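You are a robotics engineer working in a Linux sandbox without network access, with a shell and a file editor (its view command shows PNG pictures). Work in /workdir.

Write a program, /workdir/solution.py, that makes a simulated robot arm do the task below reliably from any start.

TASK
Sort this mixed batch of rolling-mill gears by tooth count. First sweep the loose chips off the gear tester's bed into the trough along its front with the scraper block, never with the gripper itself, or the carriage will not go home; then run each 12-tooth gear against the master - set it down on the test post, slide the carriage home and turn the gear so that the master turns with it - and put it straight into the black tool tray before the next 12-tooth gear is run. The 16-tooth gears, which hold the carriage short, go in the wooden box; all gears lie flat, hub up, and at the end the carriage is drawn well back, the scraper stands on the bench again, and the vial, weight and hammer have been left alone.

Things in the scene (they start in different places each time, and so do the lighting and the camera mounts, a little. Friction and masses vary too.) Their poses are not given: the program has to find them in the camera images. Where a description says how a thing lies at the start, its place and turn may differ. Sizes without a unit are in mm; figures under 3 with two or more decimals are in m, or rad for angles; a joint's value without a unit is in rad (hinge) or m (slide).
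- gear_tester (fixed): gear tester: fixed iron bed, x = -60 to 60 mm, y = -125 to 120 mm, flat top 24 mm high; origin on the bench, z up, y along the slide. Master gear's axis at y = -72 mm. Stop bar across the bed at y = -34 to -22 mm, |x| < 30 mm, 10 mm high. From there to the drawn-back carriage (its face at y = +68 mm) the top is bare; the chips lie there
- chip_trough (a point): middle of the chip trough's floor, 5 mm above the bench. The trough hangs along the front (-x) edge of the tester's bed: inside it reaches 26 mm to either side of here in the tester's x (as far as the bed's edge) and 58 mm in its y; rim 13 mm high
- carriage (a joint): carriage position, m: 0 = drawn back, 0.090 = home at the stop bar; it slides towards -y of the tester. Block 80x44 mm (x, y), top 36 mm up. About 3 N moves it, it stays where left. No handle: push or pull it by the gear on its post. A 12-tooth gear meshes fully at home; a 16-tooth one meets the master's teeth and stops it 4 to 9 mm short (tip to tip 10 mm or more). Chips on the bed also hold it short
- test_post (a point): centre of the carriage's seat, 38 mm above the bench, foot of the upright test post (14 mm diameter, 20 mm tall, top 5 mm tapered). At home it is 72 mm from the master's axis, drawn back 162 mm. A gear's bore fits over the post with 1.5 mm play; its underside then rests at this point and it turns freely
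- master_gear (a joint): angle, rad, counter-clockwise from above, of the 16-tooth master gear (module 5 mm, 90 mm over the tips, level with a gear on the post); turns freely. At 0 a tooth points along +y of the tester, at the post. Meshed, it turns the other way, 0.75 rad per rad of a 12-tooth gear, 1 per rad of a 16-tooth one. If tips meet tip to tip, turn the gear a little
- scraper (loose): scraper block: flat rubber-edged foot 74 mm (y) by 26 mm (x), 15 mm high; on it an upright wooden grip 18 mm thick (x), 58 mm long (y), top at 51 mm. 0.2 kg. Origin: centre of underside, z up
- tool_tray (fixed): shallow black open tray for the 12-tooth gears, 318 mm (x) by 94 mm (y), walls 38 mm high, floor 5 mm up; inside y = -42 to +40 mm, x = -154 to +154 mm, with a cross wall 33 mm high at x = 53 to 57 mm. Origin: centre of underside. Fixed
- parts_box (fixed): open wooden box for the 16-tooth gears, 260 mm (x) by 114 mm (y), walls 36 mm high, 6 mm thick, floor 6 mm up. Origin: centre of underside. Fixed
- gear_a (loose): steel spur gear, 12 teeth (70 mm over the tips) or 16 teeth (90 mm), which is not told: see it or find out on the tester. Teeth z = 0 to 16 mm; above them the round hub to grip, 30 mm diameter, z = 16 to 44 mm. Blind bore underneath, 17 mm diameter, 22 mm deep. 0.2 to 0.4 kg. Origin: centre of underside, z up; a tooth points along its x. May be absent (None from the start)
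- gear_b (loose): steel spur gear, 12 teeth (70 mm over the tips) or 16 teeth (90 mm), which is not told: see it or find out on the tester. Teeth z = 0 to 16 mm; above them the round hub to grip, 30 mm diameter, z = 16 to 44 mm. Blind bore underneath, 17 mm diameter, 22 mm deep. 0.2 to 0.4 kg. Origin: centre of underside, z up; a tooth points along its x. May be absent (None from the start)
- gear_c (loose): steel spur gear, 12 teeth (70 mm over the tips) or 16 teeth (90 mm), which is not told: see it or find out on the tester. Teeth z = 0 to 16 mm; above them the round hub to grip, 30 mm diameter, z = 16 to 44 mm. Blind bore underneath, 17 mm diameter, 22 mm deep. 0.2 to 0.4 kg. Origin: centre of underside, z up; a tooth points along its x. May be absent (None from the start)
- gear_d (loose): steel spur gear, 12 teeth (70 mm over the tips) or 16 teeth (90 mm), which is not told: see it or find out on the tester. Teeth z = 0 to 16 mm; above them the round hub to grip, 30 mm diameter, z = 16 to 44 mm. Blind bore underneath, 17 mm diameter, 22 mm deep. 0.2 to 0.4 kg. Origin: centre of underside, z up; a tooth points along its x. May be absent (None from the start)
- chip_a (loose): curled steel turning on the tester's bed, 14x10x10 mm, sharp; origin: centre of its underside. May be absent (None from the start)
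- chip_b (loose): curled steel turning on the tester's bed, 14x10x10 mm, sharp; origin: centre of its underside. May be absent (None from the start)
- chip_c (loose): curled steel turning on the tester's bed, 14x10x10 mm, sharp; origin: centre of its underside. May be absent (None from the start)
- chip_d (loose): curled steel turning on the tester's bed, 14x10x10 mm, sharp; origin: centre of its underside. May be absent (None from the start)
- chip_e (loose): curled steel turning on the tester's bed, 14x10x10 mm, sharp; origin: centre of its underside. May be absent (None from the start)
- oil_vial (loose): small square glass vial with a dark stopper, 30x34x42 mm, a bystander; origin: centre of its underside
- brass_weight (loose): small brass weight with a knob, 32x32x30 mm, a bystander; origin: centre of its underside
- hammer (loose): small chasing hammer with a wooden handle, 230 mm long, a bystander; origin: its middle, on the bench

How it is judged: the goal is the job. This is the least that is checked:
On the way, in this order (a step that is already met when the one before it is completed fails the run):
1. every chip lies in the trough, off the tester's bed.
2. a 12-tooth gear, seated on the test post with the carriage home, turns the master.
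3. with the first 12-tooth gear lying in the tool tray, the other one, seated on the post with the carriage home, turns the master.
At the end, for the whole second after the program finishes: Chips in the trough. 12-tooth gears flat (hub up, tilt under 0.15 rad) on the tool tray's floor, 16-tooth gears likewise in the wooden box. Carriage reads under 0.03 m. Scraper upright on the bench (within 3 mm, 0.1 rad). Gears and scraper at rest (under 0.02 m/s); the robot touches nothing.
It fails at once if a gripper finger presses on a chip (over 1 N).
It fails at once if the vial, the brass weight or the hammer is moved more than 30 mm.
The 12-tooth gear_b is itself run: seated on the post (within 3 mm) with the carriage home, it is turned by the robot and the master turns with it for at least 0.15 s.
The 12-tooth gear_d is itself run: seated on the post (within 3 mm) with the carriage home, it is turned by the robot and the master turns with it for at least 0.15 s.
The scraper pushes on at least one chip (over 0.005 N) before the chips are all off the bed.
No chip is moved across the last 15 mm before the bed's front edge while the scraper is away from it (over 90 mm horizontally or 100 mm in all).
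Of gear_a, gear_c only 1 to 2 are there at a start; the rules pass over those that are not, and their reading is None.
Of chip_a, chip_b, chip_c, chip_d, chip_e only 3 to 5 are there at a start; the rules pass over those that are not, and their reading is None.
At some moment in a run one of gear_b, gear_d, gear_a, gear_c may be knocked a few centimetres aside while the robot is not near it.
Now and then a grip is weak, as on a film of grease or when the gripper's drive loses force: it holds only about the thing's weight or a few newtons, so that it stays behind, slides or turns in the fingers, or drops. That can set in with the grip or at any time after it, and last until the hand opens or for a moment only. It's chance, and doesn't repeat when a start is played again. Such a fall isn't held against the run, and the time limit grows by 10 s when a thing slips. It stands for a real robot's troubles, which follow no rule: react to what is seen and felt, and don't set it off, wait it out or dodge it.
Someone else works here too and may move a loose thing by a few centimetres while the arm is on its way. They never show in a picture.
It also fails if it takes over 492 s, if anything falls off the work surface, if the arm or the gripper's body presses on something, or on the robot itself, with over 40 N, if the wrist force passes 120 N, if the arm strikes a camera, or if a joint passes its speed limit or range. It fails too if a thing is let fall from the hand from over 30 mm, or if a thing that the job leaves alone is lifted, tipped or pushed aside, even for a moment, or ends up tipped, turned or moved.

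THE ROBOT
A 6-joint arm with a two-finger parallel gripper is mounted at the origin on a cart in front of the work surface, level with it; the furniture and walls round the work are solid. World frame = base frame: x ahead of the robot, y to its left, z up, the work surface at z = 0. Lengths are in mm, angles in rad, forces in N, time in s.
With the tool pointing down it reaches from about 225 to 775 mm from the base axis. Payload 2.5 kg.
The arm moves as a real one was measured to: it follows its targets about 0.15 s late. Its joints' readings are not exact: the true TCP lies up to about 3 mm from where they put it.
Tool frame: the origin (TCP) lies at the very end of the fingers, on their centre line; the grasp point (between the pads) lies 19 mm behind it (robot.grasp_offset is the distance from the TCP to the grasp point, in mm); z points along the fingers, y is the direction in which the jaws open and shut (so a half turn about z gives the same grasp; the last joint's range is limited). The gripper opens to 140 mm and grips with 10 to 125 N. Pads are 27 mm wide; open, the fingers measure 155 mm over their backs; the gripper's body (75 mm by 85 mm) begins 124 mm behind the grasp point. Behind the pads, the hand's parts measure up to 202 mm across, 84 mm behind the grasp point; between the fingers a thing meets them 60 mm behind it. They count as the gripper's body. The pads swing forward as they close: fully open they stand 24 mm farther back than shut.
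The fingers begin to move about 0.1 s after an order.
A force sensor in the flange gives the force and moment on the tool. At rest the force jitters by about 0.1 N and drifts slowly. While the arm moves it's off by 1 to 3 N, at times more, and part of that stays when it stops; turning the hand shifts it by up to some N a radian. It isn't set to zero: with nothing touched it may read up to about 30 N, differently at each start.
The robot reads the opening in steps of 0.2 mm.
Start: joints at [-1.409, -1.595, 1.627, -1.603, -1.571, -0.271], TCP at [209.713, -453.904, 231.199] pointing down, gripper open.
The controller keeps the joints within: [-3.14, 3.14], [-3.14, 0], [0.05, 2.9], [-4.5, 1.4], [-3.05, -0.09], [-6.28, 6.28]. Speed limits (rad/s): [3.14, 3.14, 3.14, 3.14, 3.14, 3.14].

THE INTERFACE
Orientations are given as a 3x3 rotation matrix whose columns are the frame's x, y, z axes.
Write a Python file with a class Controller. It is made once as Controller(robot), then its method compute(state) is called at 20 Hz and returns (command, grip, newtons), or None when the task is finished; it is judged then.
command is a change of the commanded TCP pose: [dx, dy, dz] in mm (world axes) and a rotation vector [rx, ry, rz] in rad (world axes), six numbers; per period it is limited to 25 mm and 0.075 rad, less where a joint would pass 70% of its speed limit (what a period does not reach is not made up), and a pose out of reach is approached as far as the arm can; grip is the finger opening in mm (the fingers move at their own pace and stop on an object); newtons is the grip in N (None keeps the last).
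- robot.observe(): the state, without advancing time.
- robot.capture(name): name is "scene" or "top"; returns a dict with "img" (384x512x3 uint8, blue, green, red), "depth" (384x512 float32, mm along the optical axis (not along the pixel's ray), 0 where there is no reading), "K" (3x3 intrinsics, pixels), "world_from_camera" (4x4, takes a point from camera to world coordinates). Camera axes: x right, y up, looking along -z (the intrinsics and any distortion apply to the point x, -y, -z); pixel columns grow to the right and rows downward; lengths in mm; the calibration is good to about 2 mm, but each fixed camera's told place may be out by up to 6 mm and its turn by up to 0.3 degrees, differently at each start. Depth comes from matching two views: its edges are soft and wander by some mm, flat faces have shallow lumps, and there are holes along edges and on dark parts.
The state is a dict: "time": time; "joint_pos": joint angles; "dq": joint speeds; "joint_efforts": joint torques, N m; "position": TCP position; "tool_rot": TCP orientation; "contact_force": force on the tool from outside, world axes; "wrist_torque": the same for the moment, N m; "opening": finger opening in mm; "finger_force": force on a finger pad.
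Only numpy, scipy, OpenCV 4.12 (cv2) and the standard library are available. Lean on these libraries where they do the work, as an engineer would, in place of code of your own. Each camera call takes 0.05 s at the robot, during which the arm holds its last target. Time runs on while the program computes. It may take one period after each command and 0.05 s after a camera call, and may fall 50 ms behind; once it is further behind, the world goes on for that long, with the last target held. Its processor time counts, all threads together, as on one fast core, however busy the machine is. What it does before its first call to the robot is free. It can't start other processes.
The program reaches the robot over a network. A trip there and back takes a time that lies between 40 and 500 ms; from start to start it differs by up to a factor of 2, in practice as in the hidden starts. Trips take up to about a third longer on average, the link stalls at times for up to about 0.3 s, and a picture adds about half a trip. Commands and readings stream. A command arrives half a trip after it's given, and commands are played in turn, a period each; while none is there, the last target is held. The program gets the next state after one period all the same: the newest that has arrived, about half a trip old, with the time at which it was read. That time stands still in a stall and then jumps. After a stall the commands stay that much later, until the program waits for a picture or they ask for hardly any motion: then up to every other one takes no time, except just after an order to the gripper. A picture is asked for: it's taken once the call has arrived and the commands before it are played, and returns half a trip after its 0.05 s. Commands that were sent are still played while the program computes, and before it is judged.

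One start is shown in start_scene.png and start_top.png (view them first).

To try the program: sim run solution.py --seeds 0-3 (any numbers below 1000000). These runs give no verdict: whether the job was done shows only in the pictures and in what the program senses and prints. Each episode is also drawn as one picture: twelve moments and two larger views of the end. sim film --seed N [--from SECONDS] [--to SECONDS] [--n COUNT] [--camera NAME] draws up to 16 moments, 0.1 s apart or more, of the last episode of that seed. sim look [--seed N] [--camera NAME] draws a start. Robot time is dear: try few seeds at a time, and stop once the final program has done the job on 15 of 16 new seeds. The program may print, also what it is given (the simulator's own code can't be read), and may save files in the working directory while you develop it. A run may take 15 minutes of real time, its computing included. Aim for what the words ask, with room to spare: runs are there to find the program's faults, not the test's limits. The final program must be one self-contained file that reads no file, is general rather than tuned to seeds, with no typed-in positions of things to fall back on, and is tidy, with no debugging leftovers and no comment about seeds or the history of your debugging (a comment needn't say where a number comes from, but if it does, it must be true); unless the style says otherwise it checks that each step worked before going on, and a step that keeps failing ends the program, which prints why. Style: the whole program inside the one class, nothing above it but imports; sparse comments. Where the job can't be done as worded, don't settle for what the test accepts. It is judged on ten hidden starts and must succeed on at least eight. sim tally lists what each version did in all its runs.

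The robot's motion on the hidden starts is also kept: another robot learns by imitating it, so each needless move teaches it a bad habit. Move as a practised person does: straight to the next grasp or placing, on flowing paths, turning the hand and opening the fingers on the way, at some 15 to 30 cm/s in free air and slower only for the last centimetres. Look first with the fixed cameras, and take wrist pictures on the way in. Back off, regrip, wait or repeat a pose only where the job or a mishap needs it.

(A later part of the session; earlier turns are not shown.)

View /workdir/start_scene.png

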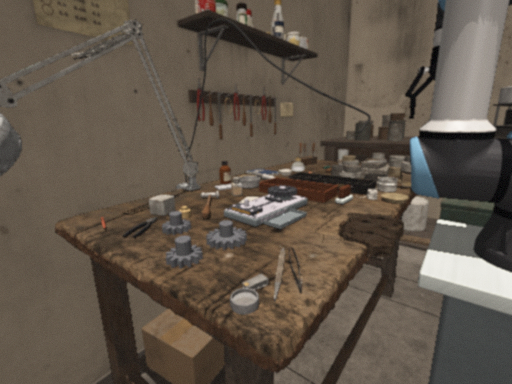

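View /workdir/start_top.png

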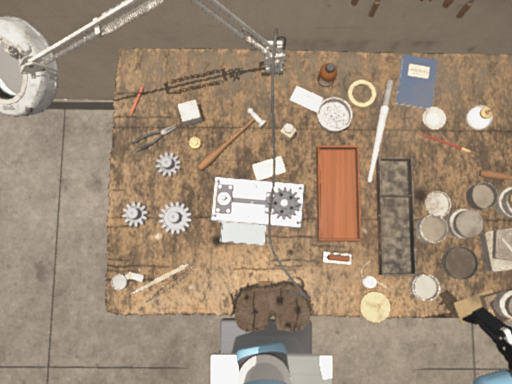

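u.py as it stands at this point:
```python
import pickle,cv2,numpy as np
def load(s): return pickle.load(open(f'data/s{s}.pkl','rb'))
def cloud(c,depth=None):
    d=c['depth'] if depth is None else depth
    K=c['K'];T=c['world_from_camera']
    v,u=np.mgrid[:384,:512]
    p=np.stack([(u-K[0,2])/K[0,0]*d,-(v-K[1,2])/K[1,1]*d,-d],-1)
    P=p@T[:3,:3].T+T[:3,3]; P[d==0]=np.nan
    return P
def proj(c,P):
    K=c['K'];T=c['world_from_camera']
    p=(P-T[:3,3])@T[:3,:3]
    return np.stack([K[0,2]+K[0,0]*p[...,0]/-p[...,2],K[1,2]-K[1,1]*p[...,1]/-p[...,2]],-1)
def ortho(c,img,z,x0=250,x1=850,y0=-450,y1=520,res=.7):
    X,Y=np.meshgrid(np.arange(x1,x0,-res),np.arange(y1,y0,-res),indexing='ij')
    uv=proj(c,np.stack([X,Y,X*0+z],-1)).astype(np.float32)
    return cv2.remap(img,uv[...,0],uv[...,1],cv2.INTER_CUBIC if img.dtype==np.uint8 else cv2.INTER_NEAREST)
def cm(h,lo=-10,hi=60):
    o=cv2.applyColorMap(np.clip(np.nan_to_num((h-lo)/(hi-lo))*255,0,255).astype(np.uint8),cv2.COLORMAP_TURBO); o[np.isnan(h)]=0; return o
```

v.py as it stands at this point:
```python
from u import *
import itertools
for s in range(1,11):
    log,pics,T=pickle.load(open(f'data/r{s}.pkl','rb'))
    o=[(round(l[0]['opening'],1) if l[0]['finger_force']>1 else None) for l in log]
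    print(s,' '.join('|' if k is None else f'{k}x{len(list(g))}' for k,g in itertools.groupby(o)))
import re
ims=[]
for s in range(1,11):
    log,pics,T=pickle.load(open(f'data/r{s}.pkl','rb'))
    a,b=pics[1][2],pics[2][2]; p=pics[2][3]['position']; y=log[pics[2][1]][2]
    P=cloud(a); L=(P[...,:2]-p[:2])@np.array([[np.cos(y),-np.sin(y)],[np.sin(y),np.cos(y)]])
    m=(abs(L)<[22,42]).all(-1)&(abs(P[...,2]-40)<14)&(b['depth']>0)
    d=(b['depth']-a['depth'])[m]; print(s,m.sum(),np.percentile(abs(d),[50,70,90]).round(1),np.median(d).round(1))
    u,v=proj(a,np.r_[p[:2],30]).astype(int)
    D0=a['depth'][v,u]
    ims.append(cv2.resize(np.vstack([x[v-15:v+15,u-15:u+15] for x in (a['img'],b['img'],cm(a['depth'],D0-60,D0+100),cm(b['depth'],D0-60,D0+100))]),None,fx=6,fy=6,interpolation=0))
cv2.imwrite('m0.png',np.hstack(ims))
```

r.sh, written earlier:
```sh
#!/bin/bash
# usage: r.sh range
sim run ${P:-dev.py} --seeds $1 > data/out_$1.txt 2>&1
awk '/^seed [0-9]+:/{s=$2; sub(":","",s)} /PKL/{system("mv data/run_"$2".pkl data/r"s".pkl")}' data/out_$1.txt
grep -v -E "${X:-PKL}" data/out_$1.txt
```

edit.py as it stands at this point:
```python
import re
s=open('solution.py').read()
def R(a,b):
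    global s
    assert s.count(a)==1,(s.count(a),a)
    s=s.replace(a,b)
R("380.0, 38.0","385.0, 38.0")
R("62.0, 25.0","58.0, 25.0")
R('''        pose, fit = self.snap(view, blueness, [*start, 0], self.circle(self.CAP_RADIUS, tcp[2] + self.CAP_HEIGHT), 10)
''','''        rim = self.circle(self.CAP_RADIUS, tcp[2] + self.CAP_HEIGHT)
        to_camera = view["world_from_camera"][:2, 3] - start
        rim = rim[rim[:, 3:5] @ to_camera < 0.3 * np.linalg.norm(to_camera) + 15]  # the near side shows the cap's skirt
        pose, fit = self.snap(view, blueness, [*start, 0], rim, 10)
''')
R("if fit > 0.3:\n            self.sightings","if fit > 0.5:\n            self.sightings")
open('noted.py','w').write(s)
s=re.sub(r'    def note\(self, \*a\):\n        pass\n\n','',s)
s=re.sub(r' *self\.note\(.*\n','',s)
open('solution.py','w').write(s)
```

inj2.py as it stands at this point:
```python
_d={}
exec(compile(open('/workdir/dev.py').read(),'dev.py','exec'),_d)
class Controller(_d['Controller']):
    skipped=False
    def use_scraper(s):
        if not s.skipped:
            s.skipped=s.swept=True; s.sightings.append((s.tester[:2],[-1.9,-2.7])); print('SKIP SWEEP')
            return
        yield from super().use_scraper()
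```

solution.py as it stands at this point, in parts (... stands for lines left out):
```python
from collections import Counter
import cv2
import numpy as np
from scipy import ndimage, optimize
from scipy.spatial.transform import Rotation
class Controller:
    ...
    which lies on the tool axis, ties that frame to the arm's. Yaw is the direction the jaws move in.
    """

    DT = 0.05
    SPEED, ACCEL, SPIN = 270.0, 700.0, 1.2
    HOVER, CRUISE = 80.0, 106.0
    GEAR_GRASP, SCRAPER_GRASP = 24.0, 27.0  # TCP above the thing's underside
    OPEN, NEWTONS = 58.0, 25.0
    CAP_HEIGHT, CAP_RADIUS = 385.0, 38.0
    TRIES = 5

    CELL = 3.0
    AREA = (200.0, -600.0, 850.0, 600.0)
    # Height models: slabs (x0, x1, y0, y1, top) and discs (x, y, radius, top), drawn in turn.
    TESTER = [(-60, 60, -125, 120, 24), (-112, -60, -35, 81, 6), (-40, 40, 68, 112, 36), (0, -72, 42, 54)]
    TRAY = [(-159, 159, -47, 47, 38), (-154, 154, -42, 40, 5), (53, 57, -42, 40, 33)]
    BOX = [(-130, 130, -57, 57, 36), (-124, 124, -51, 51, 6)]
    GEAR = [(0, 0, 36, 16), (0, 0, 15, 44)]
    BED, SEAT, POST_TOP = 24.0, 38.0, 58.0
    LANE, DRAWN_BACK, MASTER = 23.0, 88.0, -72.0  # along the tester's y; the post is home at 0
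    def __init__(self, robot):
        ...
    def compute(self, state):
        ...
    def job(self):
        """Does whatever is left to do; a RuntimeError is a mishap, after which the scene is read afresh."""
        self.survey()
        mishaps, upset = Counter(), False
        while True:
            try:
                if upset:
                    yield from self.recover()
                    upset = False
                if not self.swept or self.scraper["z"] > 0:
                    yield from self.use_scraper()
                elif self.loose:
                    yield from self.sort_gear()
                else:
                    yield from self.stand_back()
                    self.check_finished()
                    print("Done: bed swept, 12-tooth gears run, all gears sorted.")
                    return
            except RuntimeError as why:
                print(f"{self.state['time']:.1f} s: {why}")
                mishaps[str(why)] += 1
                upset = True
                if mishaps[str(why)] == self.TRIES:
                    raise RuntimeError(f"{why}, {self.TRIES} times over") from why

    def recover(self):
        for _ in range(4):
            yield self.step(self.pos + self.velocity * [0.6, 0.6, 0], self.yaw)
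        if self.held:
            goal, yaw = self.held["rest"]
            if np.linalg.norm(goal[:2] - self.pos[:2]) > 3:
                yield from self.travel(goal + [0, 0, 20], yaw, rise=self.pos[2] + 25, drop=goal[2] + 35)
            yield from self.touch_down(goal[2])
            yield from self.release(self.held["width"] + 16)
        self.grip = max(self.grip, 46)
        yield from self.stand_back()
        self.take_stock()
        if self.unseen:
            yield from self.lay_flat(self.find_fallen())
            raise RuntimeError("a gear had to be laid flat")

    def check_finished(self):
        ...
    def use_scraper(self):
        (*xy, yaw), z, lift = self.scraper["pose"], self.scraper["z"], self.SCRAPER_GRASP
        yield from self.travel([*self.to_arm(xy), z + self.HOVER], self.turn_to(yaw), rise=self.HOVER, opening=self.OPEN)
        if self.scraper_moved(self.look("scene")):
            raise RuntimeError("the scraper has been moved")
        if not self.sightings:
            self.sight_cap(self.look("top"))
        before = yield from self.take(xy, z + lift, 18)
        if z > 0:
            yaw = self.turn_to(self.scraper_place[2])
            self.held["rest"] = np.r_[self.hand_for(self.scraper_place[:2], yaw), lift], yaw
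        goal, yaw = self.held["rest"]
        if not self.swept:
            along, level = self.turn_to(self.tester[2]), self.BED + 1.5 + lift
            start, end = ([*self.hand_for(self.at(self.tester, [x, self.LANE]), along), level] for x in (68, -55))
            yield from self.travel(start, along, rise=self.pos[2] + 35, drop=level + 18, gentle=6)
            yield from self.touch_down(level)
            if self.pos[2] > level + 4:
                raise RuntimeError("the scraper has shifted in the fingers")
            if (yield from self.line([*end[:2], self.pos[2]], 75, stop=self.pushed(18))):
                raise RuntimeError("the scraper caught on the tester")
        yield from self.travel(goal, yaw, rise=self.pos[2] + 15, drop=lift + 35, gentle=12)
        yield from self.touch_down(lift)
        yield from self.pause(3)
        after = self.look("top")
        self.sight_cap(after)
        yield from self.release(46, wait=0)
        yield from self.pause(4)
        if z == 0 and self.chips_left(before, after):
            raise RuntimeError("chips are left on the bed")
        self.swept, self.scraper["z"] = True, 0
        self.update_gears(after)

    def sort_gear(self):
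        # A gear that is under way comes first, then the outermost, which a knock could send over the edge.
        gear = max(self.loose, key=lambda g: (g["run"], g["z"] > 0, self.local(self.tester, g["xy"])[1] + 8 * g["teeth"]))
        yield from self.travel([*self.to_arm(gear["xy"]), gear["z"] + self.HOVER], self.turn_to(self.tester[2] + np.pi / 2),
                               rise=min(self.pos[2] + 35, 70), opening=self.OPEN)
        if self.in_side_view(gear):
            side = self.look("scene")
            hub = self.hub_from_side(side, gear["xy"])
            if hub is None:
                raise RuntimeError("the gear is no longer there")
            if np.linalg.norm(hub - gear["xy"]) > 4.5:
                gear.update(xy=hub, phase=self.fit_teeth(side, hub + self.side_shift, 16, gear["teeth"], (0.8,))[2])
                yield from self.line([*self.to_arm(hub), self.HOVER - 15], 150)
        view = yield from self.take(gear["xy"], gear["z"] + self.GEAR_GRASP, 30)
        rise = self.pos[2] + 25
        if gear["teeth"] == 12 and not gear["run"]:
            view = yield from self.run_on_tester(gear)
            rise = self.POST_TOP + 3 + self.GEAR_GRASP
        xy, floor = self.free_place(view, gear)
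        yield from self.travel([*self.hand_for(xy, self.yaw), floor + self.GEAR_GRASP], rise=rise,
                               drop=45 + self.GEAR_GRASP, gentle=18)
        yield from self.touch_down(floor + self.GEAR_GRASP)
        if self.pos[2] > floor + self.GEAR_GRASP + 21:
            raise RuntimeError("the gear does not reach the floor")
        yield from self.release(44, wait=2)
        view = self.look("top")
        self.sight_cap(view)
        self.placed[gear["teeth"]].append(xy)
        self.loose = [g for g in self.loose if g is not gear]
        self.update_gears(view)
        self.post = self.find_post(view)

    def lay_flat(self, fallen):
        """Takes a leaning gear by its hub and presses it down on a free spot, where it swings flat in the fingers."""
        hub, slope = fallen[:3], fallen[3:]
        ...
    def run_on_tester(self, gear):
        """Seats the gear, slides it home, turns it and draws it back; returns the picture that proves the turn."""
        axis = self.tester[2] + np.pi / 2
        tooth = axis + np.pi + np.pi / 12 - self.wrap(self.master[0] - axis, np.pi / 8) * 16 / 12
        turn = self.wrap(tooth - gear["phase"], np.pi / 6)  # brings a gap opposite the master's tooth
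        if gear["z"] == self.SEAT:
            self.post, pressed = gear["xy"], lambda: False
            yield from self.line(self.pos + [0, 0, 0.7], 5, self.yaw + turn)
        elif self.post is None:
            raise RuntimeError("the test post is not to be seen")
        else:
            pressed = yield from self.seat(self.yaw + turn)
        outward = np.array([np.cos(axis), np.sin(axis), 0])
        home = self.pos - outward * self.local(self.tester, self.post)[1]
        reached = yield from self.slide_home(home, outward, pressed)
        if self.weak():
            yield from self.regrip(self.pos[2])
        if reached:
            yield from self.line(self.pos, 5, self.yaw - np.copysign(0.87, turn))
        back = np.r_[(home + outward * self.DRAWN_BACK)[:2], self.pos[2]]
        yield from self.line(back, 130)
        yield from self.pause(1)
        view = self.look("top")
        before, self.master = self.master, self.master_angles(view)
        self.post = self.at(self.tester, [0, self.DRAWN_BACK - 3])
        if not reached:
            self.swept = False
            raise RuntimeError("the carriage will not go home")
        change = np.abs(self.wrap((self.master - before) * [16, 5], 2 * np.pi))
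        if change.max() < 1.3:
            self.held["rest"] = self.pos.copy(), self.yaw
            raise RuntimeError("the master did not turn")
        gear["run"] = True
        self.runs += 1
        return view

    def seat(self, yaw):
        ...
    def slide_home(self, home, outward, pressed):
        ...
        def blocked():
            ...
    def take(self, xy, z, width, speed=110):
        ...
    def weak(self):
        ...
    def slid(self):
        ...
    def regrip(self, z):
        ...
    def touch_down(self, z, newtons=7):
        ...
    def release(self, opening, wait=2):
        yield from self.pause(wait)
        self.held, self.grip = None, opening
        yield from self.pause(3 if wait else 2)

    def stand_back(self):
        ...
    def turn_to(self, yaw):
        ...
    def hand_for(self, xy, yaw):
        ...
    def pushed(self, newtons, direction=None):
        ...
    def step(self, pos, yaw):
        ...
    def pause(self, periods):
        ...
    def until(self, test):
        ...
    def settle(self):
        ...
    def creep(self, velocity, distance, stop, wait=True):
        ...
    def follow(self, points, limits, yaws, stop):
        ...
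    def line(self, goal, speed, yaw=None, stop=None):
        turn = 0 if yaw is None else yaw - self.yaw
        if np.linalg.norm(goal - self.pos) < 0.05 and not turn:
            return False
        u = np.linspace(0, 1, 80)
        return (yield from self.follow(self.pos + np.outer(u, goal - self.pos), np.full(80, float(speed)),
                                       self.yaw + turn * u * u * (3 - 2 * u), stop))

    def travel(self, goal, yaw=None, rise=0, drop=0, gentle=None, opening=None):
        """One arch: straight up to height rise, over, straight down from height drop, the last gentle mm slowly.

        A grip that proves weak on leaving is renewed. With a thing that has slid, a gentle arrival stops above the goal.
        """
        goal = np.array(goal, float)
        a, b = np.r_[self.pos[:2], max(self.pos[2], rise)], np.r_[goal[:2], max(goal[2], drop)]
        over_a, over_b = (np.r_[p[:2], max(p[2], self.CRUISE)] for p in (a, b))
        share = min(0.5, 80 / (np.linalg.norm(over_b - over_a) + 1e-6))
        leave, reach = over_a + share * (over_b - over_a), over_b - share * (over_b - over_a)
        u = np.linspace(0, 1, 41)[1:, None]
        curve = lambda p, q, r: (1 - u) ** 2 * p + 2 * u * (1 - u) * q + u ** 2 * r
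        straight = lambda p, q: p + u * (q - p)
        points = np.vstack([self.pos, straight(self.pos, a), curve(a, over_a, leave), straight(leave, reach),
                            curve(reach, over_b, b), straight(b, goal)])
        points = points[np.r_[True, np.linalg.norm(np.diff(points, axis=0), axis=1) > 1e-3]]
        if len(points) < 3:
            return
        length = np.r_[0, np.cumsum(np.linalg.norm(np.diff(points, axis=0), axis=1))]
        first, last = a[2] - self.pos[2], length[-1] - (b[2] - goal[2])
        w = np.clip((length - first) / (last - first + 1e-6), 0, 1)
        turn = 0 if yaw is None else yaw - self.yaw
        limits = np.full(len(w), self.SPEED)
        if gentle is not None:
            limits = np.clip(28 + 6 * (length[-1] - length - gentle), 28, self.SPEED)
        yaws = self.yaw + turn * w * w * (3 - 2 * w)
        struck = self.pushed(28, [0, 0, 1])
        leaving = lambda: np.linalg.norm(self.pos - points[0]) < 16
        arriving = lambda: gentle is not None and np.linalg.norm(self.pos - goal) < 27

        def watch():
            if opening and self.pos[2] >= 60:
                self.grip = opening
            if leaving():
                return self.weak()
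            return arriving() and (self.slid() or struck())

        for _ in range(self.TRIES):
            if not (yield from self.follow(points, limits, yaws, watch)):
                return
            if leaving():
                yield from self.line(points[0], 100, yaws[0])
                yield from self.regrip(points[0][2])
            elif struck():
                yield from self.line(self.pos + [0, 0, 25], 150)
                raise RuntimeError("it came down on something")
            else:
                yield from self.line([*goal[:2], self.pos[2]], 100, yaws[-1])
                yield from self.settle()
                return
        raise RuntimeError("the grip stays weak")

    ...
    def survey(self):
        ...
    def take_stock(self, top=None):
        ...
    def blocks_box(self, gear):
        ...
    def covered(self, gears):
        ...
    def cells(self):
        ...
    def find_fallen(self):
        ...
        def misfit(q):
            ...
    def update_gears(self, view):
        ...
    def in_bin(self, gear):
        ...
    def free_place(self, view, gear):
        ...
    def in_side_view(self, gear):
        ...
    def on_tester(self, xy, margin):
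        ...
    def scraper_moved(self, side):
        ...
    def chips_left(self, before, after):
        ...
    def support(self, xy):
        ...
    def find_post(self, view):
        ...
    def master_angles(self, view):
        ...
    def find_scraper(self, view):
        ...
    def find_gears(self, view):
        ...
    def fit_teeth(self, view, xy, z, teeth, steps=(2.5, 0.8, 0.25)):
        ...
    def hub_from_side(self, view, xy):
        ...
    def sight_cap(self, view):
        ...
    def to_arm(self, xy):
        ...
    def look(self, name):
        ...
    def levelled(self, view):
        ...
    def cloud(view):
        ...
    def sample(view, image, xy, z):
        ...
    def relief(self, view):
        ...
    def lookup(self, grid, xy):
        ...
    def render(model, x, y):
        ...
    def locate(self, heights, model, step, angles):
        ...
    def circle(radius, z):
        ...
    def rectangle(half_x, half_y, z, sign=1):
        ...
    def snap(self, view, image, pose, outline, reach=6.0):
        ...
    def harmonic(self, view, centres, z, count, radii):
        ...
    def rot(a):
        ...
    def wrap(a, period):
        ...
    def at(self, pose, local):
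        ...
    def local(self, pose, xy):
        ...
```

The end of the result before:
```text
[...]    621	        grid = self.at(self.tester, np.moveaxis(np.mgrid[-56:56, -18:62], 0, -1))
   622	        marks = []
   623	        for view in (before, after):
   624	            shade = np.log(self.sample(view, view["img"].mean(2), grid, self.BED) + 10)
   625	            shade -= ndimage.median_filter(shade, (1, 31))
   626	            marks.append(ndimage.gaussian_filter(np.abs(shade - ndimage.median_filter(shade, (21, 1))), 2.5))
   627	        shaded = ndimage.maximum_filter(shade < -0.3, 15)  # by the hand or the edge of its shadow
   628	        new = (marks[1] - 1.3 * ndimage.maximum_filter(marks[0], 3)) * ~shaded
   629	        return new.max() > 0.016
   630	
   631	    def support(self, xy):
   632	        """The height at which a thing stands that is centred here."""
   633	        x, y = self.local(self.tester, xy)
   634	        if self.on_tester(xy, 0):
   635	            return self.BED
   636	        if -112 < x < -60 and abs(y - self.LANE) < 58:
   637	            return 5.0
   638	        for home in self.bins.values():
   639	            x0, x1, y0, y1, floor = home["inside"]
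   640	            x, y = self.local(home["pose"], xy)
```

```bash
cd /workdir; export OMP_NUM_THREADS=1 OPENBLAS_NUM_THREADS=1; cat > v.py <<'E'
from u import *
import itertools,solution
for s in (3,4,6,12,13):
    log,pics,T=pickle.load(open(f'data/r{s}.pkl','rb'))
    o=[(round(l[0]['opening'],1) if l[0]['finger_force']>1 else None) for l in log]
    print(s,' '.join('|' if k is None else f'{k}x{len(list(g))}' for k,g in itertools.groupby(o)))
class R:
    def __init__(s,p): s.p=p
    def observe(s): return s.p[0][3]
    def capture(s,n): return s.p[0 if n=='top' else 1][2]
for s in range(0,13):
    if s==11: continue
    log,pics,T=pickle.load(open(f'data/r{s}.pkl','rb'))
    C=solution.Controller(R(pics)); C.survey(); C.cameras['top']=pics[0][2]['world_from_camera']
    v=[p for p in pics if p[0]=='top'][-1][2]; H=C.relief(v)[0]
    out=[]
    for g in C.find_gears(v):
        hub,rim=(np.median(C.lookup(H,g['xy']+C.circle(r,0)[:,:2])) for r in (6,24))
        out.append((g['teeth'],round(float(C.fit_teeth(v,g['xy'],g['z']+16,g['teeth'])[0]),2),round((hub+rim-60)/2+2-g['z']),round(hub-rim),C.local(C.bins[g['teeth']]['pose'],g['xy']).round().tolist()))
    print(s,len(C.batch),out)
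E
python3 v.py
```

```text
3 | 28.2x79 | 28.2x349 | 16.9x125 | 16.7x125 | 28.2x233 | 28.2x216 | 28.4x13 28.2x47 27.9x67 |
4 | 16.7x147 | 28.2x14 27.9x1 27.7x1 27.3x1 | 28.4x2 28.2x1 28.4x1 28.2x4 28.4x1 28.2x6 27.9x1 27.5x1 | 28.2x217 | 28.2x218 | 28.2x80 |
6 | 16.7x137 | 28.2x16 27.9x92 28.2x4 27.9x47 28.2x7 27.9x82 28.2x10 | 30.0x1 28.2x57 28.4x15 28.2x14 28.4x4 28.2x77 | 28.2x278 | 28.2x69 |
12 | 16.9x124 | 28.2x171 27.9x8 | 28.4x151 | 28.2x35 27.7x10 28.8x1 | 28.4x62 | 28.2x76 | 28.2x72 | 28.2x214 |
13 | 16.7x120 | 28.2x43 | 28.4x150 | 28.2x48 |
0 4 [(12, 0.16, -1, 28, [-113.0, 4.0]), (16, 0.18, 0, 26, [-62.0, 2.0]), (12, 0.15, -2, 28, [2.0, 2.0]), (16, 0.18, -2, 28, [63.0, 3.0])]
1 4 [(12, 0.18, -2, 30, [-98.0, 1.0]), (16, 0.23, -1, 25, [66.0, -2.0]), (16, 0.22, 1, 29, [-69.0, -3.0]), (12, 0.18, -3, 28, [107.0, 0.0])]
2 4 [(12, 0.16, -1, 30, [-98.0, 2.0]), (16, 0.21, 0, 29, [-67.0, 2.0]), (16, 0.2, -2, 27, [68.0, 3.0]), (12, 0.16, -3, 30, [108.0, 1.0])]
3 4 [(12, 0.18, -1, 31, [-109.0, 1.0]), (16, 0.21, -1, 29, [75.0, -7.0]), (12, 0.18, -4, 28, [-2.0, 3.0]), (16, 0.2, -2, 27, [-51.0, -2.0])]
4 3 [(12, 0.18, -1, 29, [-110.0, 1.0]), (16, 0.21, -1, 28, [-71.0, 2.0]), (12, 0.18, 0, 30, [-2.0, 1.0])]
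5 3 [(12, 0.2, -2, 26, [-109.0, 3.0]), (12, 0.2, -3, 28, [2.0, 1.0]), (16, 0.24, 0, 27, [-62.0, -4.0])]
6 3 [(12, 0.17, -3, 28, [-111.0, -1.0]), (16, 0.21, 0, 28, [71.0, -3.0]), (12, 0.18, -3, 28, [-1.0, 4.0])]
7 4 [(12, 0.21, -2, 30, [-117.0, -6.0]), (16, 0.22, -3, 27, [-70.0, 2.0]), (12, 0.18, -2, 28, [-8.0, 3.0]), (16, 0.22, 0, 28, [57.0, 3.0])]
8 3 [(12, 0.18, -2, 31, [-110.0, 1.0]), (16, 0.21, -2, 27, [68.0, -0.0]), (12, 0.18, -3, 29, [-3.0, 1.0])]
9 4 [(12, 0.19, 0, 29, [-107.0, 3.0]), (16, 0.24, -2, 29, [78.0, -7.0]), (12, 0.2, -3, 30, [0.0, 1.0]), (16, 0.24, -3, 25, [-50.0, -2.0])]
10 4 [(12, 0.19, -1, 27, [-108.0, 2.0]), (16, 0.22, 1, 28, [67.0, 0.0]), (12, 0.19, -3, 28, [1.0, 3.0]), (16, 0.21, -2, 30, [-62.0, -3.0])]
12 4 [(12, 0.19, -2, 29, [-110.0, 1.0]), (16, 0.23, 1, 28, [-70.0, 2.0]), (12, 0.2, -2, 32, [-2.0, 1.0]), (16, 0.22, -1, 25, [58.0, 2.0])]
```

```bash
cd /workdir; cat > edit.py <<'E'
s=open('noted.py').read()
def R(a,b):
    global s
    assert s.count(a)==1,(s.count(a),a)
    s=s.replace(a,b)
R("58.0, 25.0","58.0, 26.5")
R('''        self.survey()
        mishaps, upset = Counter(), False
        while True:
            try:
                if upset:
                    yield from self.recover()
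                    upset = False
''','''        mishaps, surveyed, upset = Counter(), False, False
        while True:
            try:
                if not surveyed:
                    self.survey()
                elif upset:
                    yield from self.recover()
                surveyed, upset = True, False
''')
R('''        self.post = self.find_post(view)

''','''        post = self.find_post(view)
        if post is not None and (self.post is None or np.linalg.norm(post - self.post) < 8):
            self.post = post

''')
R('''            self.post, pressed = gear["xy"], lambda: False
''','''            self.post, pressed = gear["xy"], self.pushed(12, [0, 0, 1])
''')
R('''rise=self.pos[2] + 25, drop=goal[2] + 35)''','''rise=self.pos[2] + 25, drop=goal[2] + 35,
                                       renew=False)''')
R("gentle=None, opening=None):","gentle=None, opening=None, renew=True):")
R("leaving = lambda: np.linalg","leaving = lambda: renew and np.linalg")
R("self.release(44, wait=2)","self.release(44)")
R('''        yield from self.release(46, wait=0)
        yield from self.pause(4)
''','''        yield from self.release(46, wait=0)
''')
R("yield from self.pause(3 if wait else 2)","yield from self.pause(5 - wait)")
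R('''        # A gear that is under way comes first, then the outermost, which a knock could send over the edge.
        gear = max(self.loose, key=lambda g: (g["run"], g["z"] > 0, self.local(self.tester, g["xy"])[1] + 8 * g["teeth"]))
        yield from self.travel([*self.to_arm(gear["xy"]), gear["z"] + self.HOVER], self.turn_to(self.tester[2] + np.pi / 2),
                               rise=min(self.pos[2] + 35, 70), opening=self.OPEN)
''','''        # A gear that is under way comes first, then the outermost, which a knock could send over the edge.
        outermost = lambda g: self.local(self.tester, g["xy"])[1] + 8 * g["teeth"]
        gear = max(self.loose, key=lambda g: (g["run"], g["z"] > 0, outermost(g)))
        yield from self.travel([*self.to_arm(gear["xy"]), gear["z"] + self.HOVER],
                               self.turn_to(self.tester[2] + np.pi / 2), rise=65, opening=self.OPEN)
''')
R('''        return gear["z"] == 0 and np.linalg.norm(gear["xy"] - camera) < np.linalg.norm(self.tester[:2] - camera) + 30 \\
            and not self.on_tester(gear["xy"], 35)
''','''        in_front = np.linalg.norm(gear["xy"] - camera) < np.linalg.norm(self.tester[:2] - camera) + 30
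        return gear["z"] == 0 and in_front and self.local(self.tester, gear["xy"])[1] > 120
''')
open('noted.py','w').write(s)
E
python3 edit.py
cat > mk.py <<'E'
import re
s=open('noted.py').read()
s=re.sub(r'    def note\(self, \*a\):\n        pass\n\n','',s)
s=re.sub(r' *self\.note\(.*\n','',s)
open('solution.py','w').write(s)
E
python3 mk.py; sed -i "s#/workdir/solution.py#/workdir/noted.py#" dev.py
cat > inj3.py <<'E'
_d={}
exec(compile(open('/workdir/dev.py').read(),'dev.py','exec'),_d)
import numpy as np
class Controller(_d['Controller']):
    done=(); cool=0
    def compute(s,st):
        r=super().compute(st)
        if r is None: return r
        if s.held and not s.cool:
            x,y=s.local(s.tester,s.pos[:2]); k=None
            if s.held['width']==18 and abs(y-23)<12 and x<0 and s.velocity[2]>0: k='scraper'
            if s.held['width']==30 and s.runs==1 and abs(x)<8 and abs(y-88)<8 and s.velocity[2]>0.5: k='post'
            if k and k not in s.done: s.done+=(k,); s.cool=8; print('INJECT',k)
        if s.cool: s.cool-=1; return r[0],45,r[2]
        return r
E
P=inj3.py X='PKL|survey|drawn|bin|hub' ./r.sh 14-15 | cut -c1-230
```

```text
seed 14: ran (81.82 s, 1.13 s of it while the program computed)
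  peaks (forces smoothed over 0.04 s; joint_speed as a share of its limit): {'wrist_N': 64.82, 'joint_speed': 0.51}; upsets: ['gear_a knocked at 47.5 s']
  printed:
    2.0[0] stock {'pose': array([426.44, -16.75,   0.88]), 'z': 0} [(16, array([510.25, 360.8 ]), 0), (12, array([521.75, 240.25]), 0), (12, array([618.  , 281.95]), 0)]
    5.3[47] scraper 115 2.76
    6.2[47] cap [426.43 -16.73  79.98] [-0.01  0.02 -0.02] [ 2.75 -9.27] [0. 0.] 0.97
    8.0[66] cap [429.18 -26.08  27.14] [-0.01 -0.11  0.14] [ 2.34 -9.52] [ 2.74 -9.23] 1.0
    8.0[66] take [ 0.24 -0.06] 16.73 31.54
    INJECT scraper
    16.8 s: it slipped from the fingers
    20.0[272] stock {'pose': array([501.63,  78.65,   0.05]), 'z': 24.0} [(16, array([510.25, 360.8 ]), 0), (12, array([521.8 , 240.25]), 0), (12, array([618.05, 282.  ]), 0)]
    22.3[298] scraper 125 2.83
    24.1[317] cap [504.15  69.36  51.09] [-0.02  0.03  0.09] [ 1.16 -8.68] [ 2.55 -9.32] 0.87
    24.1[317] take [ 0.99 -0.53] 16.73 26.43
    24.3 s: gripping afresh
    31.6[451] cap [429.51 -26.31  28.77] [0.28 0.08 1.77] [ 2.76 -9.5 ] [ 2.38 -9.3 ] 0.91
    36.6[519] cap [510.53 353.43  24.38] [0.18 0.18 0.38] [ 2.19 -9.32] [ 0.1  -7.75] 0.93
    36.6[519] take [1.5  1.87] 28.15 27.09
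    41.8[605] cap [ 442.49 -319.29   29.99] [-0.04  0.01 -0.01] [-0.55 -8.08] [ 2.94 -9.18] 0.9
    47.6[685] cap [619.35 273.4   24.37] [0.17 0.12 0.37] [  0.59 -10.31] [ 1.13 -8.72] 0.86
    47.6[685] take [ 1.09 -0.4 ] 28.15 27.08
    50.2[738] seat (0, 0) False [554.75 132.87  78.71] [ 5.51  3.58 -5.08 -0.06  0.02 -0.13]
    53.0[794] home -3.13 -6.65 True 5.02 8.71
    55.8[833] master [0.03 0.36] [-0.16 -0.39] [3.07 2.56]
    59.7[894] cap [ 422.19 -185.54   28.98] [-0.02  0.03 -0.02] [ 0.22 -9.82] [ 1.18 -8.73] 0.93
    64.8[960] cap [523.93 230.63  24.36] [ 0.22 -0.03  0.36] [ 2.09 -8.37] [ 1.96 -9.59] 0.97
    64.8[960] take [-0.29  0.04] 28.15 26.53
    67.4[1011] seat (0, 0) False [554.01 131.79  78.39] [ 5.09  3.84 -4.67 -0.07  0.02 -0.11]
    70.1[1065] home -3.5 -6.35 True 5.0 8.76
    72.8[1103] master [-0.16 -0.39] [0.06 0.33] [2.69 2.66]
    76.6[1162] cap [ 531.44 -182.67   28.99] [-0.01  0.05 -0.01] [-0.17 -8.87] [-0.2 -8.9] 0.9
    80.0[1198] stock {'pose': array([432.06, -17.77,   0.89]), 'z': 0} [(12, array([ 424.45, -174.8 ]), 5), (16, array([ 434.05, -304.3 ]), 6), (12, array([ 532.5 , -171.55]), 5)]
    Done: bed swept, 12-tooth gears run, all gears sorted.
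seed 15: ran (97.88 s, 1.51 s of it while the program computed)
  peaks (forces smoothed over 0.04 s; joint_speed as a share of its limit): {'wrist_N': 58.74, 'joint_speed': 0.45}; upsets: ['gear_a knocked at 34.6 s']
  printed:
    1.9[0] stock {'pose': array([465.26, -15.19,   1.75]), 'z': 0} [(12, array([454.95, 246.25]), 0), (16, array([478.45, 350.95]), 0), (16, array([594.95, 384.8 ]), 0), (12, array([616.95, 262.8 ]), 0)]
    5.3[48] scraper 136 2.72
    6.2[48] cap [465.25 -15.17  79.96] [-0.01  0.02 -0.04] [-1.65 -1.59] [0. 0.] 0.94
    8.1[67] cap [463.78 -16.96  27.33] [ 0.17 -0.18  0.33] [-0.84 -1.99] [-1.64 -1.59] 1.0
    8.1[67] take [0.27 0.36] 16.73 30.29
    INJECT scraper
    13.4 s: it slipped from the fingers
    16.4[200] stock {'pose': array([533.42,  81.57,   0.03]), 'z': 24.0} [(12, array([454.95, 246.25]), 0), (16, array([478.45, 350.95]), 0), (16, array([594.95, 385.  ]), 0), (12, array([616.95, 262.8 ]), 0)]
    19.0[231] scraper 109 2.92
    20.8[250] cap [532.3   79.8   51.23] [0.13 0.   0.23] [-2.27 -1.69] [-1.25 -1.77] 1.0
    20.8[250] take [-0.74  0.07] 16.73 28.94
    27.4[365] cap [463.94 -17.45  28.8 ] [ 0.12 -0.47  1.8 ] [-0.61 -2.52] [-1.37 -1.78] 0.97
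    32.7[436] cap [591.74 383.69  24.39] [0.17 0.17 0.39] [-2.56 -3.65] [-3.38 -1.28] 0.93
    32.7[436] take [2.19 0.72] 28.15 27.25
    37.5[515] cap [ 478.79 -186.51   29.97] [-0.02  0.02 -0.03] [-2.39 -2.08] [-0.53 -1.65] 0.93
    42.9[586] cap [537.78 313.19  24.33] [ 0.23 -0.04  0.33] [-1.55 -2.53] [-1.99 -3.06] 0.97
    42.9[586] take [-0.23  0.19] 28.15 26.52
    47.5[659] cap [ 608.8  -182.58   29.98] [ 0.01  0.02 -0.02] [-2.87 -1.69] [-2.98 -1.96] 0.9
    52.6[726] cap [614.78 260.19  24.32] [0.2  0.02 0.32] [-2.37 -2.82] [-2.37 -2.63] 0.9
    52.6[726] take [ 0.08 -0.  ] 28.15 26.83
    55.1[777] seat (0, 0) False [585.49 144.59  78.8 ] [-3.84 -1.83  1.49  0.11 -0.22  0.02]
    58.2[840] home -4.45 -7.85 True 5.64 9.74
    61.1[879] master [0.14 0.08] [-0.08 -0.52] [2.83 3.04]
    INJECT post
    62.3 s: it slipped from the fingers
    65.5[934] stock {'pose': array([463.67, -13.34,   1.76]), 'z': 0} [(12, array([454.95, 246.25]), 0), (16, array([ 484.7 , -181.95]), 6), (12, array([588.55, 147.55]), 38.0), (16, array([ 612.65, -178.05]), 6)]
    69.3[989] cap [586.75 145.17  62.56] [ 0.32 -0.14  0.56] [-1.42 -2.25] [-2.11 -2.24] 0.9
    69.3[989] take [0.01 0.22] 28.15 26.86
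    73.9[1063] cap [ 432.03 -337.29   28.98] [-0.02 -0.01 -0.02] [-2.91 -0.58] [-2.63 -2.31] 0.9
    79.5[1140] cap [454.16 243.7   24.38] [0.28 0.03 0.38] [-0.87 -1.52] [-1.07 -2.58] 0.97
    79.5[1140] take [-0.48  0.1 ] 28.15 26.63
    82.2[1194] seat (0, 0) False [585.58 144.26  78.85] [-4.64 -2.    1.49  0.14 -0.21  0.06]
    85.2[1254] home -4.21 -7.4 True 5.74 9.47
    88.0[1293] master [-0.08 -0.56] [ 0.15 -0.18] [2.58 1.9 ]
    92.6[1364] cap [ 539.44 -333.     28.97] [-0.01  0.02 -0.03] [-3.57 -0.92] [-3.31 -1.2 ] 0.87
    96.1[1400] stock {'pose': array([463.65, -13.32,   1.76]), 'z': 0} [(12, array([ 435.95, -332.45]), 5), (16, array([ 484.7 , -181.95]), 6), (12, array([ 543.3, -328. ]), 5), (16, array([ 612.65, -178.05]), 6)]
    Done: bed swept, 12-tooth gears run, all gears sorted.
2 run
```

```bash
cd /workdir; python3 - <<'E'
s=open('noted.py').read()
s=s.replace("yaw), lift], yaw","yaw), lift + 2], yaw").replace("self.touch_down(lift)","self.touch_down(goal[2])")
open('noted.py','w').write(s)
E
python3 mk.py; awk 'length>120{print FILENAME": "FNR}' solution.py; grep -n "note\|dbg" solution.py; sed -n 262,412p solution.py; sim run solution.py --seeds 100-103
```

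```text
solution.py: 119
solution.py: 299
solution.py: 420
solution.py: 578
solution.py: 703
            yield from self.line(near, 110)
        gap = lambda: (self.state["position"] - home) @ outward
        lever = np.r_[0, 0, 0, np.cross([0, 0, -1], outward)] / 0.29  # the wrist moment is the steadier reading
        resistance = lambda: np.mean(self.history[-2:], axis=0) @ lever
        sliding = []

        def blocked():
            if gap() > 12:
                sliding.append(resistance())
            return gap() < 20 and resistance() > np.percentile(sliding or [resistance()], 75) + 3.5

        for _ in range(3):
            yield from self.creep(-outward * 16, (self.pos - home) @ outward + 4.5, blocked, wait=False)
            yield from self.creep(-outward * 3, (self.pos - home) @ outward + 9, blocked)
            short = gap()
            if short < 0.5:
                yield from self.line([*(home + outward * (short + 0.3))[:2], self.pos[2]], 20)
                return blocked() or short < -2
            yield from self.line([*(home + outward * (short + 2))[:2], self.pos[2]], 20, self.yaw + 0.17)
            yield from self.settle()
        return False

    def take(self, xy, z, width, speed=110):
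        """Goes down onto a thing and grips it; the picture taken meanwhile tells how it sits in the hand."""
        if (yield from self.line([*self.to_arm(xy), z], speed, stop=self.pushed(20))):
            raise RuntimeError("the fingers met something on the way down")
        yield from self.pause(1)
        self.grip = 0.0
        yield from self.pause(5)
        view = self.look("top")
        self.sight_cap(view)
        yield from self.until(lambda: self.state["finger_force"] > 1 or self.state["opening"] < 8)
        offset = (self.to_arm(xy) - self.pos[:2]) @ self.rot(self.yaw)
        if abs(self.state["opening"] - width + 2) > 4:
            self.grip = self.OPEN
            yield from self.pause(5)
            raise RuntimeError("the grasp missed")
        self.held = dict(width=width, opening=self.state["opening"], offset=offset * [0, 1], rest=(self.pos.copy(), self.yaw))
        return view

    def weak(self):
        return self.held is not None and self.state["finger_force"] < 0.6 * self.NEWTONS

    def slid(self):
        """The fingers close a little further when the thing has slid towards their tips."""
        return self.held is not None and self.state["opening"] < self.held["opening"] - 0.1

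    def regrip(self, z):
        """Lets go of a thing that rests on something and grips it afresh at height z."""
        print(f"{self.state['time']:.1f} s: gripping afresh")
        self.grip = self.held["width"] + 12
        yield from self.pause(5)
        yield from self.line([*self.pos[:2], z], 60)
        self.grip = 0.0
        yield from self.until(lambda: self.state["opening"] > self.held["width"] + 3)
        yield from self.until(lambda: not self.weak())
        yield from self.pause(2)
        self.held["opening"] = self.state["opening"]

    def touch_down(self, z, newtons=7):
        """If the TCP is still above z, feels its way down until the held thing rests."""
        if self.pos[2] > z + 0.1:
            pressed = self.pushed(newtons, [0, 0, 1])
            yield from self.creep([0, 0, -11], self.pos[2] - z, pressed)
            if pressed():
                yield from self.line([*self.pos[:2], self.state["position"][2]], 40)

    def release(self, opening, wait=2):
        yield from self.pause(wait)
        self.held, self.grip = None, opening
        yield from self.pause(5 - wait)

    def stand_back(self):
        yield from self.travel([300, self.pos[1], 170], rise=self.CRUISE - 20)
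        yield from self.pause(2)

    # ---------------------------------------------------------------- motion

    def turn_to(self, yaw):
        """The nearer of the two equal hand angles, unless it winds the last joint up too far."""
        yaw = self.yaw + self.wrap(yaw - self.yaw, np.pi)
        return yaw if abs(yaw - self.mid_yaw) < 3.8 else yaw - np.copysign(np.pi, yaw - self.mid_yaw)

    def hand_for(self, xy, yaw):
        """Where the TCP goes for the held thing to be at a place seen from above."""
        return self.to_arm(xy) - self.rot(yaw) @ self.held["offset"]

    def pushed(self, newtons, direction=None):
        """A test for a force that has arisen since now."""
        rest = np.median(self.history[-6:], axis=0)[:3]
        size = np.linalg.norm if direction is None else lambda f: f @ direction
        return lambda: size(np.mean(self.history[-2:], axis=0)[:3] - rest) > newtons

    def step(self, pos, yaw):
        self.velocity, turn = pos - self.pos, yaw - self.yaw
        self.pos, self.yaw = np.array(pos, float), yaw
        return np.r_[self.velocity, 0, 0, turn]

    def pause(self, periods):
        for _ in range(periods):
            yield self.step(self.pos, self.yaw)

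    def until(self, test):
        for _ in range(24):
            if test():
                break
            yield from self.pause(1)

    def settle(self):
        """Waits until the readings have caught up with the commands."""
        yield from self.pause(10)
        yield from self.until(lambda: np.linalg.norm(self.state["position"] - self.pos) < 1)
        yield from self.pause(2)

    def creep(self, velocity, distance, stop, wait=True):
        """Feels its way until stop() holds, never running far ahead of the readings."""
        stride = np.multiply(velocity, self.DT)
        length = np.linalg.norm(stride)
        for _ in range(200):
            if distance <= 0 or stop():
                break
            ahead = (self.pos - self.state["position"]) @ stride / length
            go = ahead < 8 or np.linalg.norm(self.state["dq"]) > 0.08
            distance -= go * length
            yield self.step(self.pos + go * stride, self.yaw)
        if wait:
            yield from self.until(stop)

    def follow(self, points, limits, yaws, stop):
        """Runs along a dense path within speed and acceleration limits; True if stop() cut it short."""
        gaps = np.linalg.norm(np.diff(points, axis=0), axis=1) + 1e-3
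        heading = np.diff(points, axis=0) / gaps[:, None]
        bend = np.linalg.norm(np.diff(heading, axis=0), axis=1) / (gaps[1:] + gaps[:-1]) * 2
        spin = np.abs(np.diff(yaws)) / gaps
        v = np.minimum(limits, np.r_[0, np.sqrt(1.5 * self.ACCEL / (bend + 1e-9)), 0])
        v[1:] = np.minimum(v[1:], self.SPIN / (spin + 1e-9))
        for i in range(len(gaps)):
            v[i + 1] = min(v[i + 1], np.sqrt(v[i] ** 2 + 2 * self.ACCEL * gaps[i]))
        for i in reversed(range(len(gaps))):
            v[i] = min(v[i], np.sqrt(v[i + 1] ** 2 + 2 * self.ACCEL * gaps[i]))
        times = np.r_[0, np.cumsum(2 * gaps / (v[1:] + v[:-1]))]
        for t in np.linspace(0, times[-1], int(times[-1] / self.DT) + 2)[1:]:
            if stop and stop():
                return True
            yield self.step(np.array([np.interp(t, times, c) for c in points.T]), np.interp(t, times, yaws))
        return False

    def line(self, goal, speed, yaw=None, stop=None):
        turn = 0 if yaw is None else yaw - self.yaw
        if np.linalg.norm(goal - self.pos) < 0.05 and not turn:
            return False
seed 100: ran (75.04 s, 1.31 s of it while the program computed)
  peaks (forces smoothed over 0.04 s; joint_speed as a share of its limit): {'wrist_N': 16.6, 'joint_speed': 0.46}; upsets: ['gear_c knocked at 7.9 s']
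  printed:
    Done: bed swept, 12-tooth gears run, all gears sorted.
seed 101: ran (86.38 s, 1.4 s of it while the program computed)
  peaks (forces smoothed over 0.04 s; joint_speed as a share of its limit): {'wrist_N': 15.45, 'joint_speed': 0.37}; upsets: ['gear_b knocked at 35.1 s']
  printed:
    50.3 s: it slipped from the fingers
    Done: bed swept, 12-tooth gears run, all gears sorted.
seed 102: ran (69.97 s, 1.32 s of it while the program computed)
  peaks (forces smoothed over 0.04 s; joint_speed as a share of its limit): {'wrist_N': 17.42, 'joint_speed': 0.37}; upsets: ['gear_b was moved 26 mm at 9.4 s', 'gear_a knocked at 10.5 s']
  printed:
    Done: bed swept, 12-tooth gears run, all gears sorted.
seed 103: ran (74.14 s, 1.28 s of it while the program computed)
  peaks (forces smoothed over 0.04 s; joint_speed as a share of its limit): {'wrist_N': 19.2, 'joint_speed': 0.56}; upsets: ['gear_b was moved 18 mm at 9.0 s', 'gear_a knocked at 22.6 s']
  printed:
    Done: bed swept, 12-tooth gears run, all gears sorted.
seed 100 drawn, picture: /workdir/pics/film_39_100.png
seed 101 drawn, picture: /workdir/pics/film_39_101.png
seed 102 drawn, picture: /workdir/pics/film_39_102.png
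seed 103 drawn, picture: /workdir/pics/film_39_103.png
4 run
```

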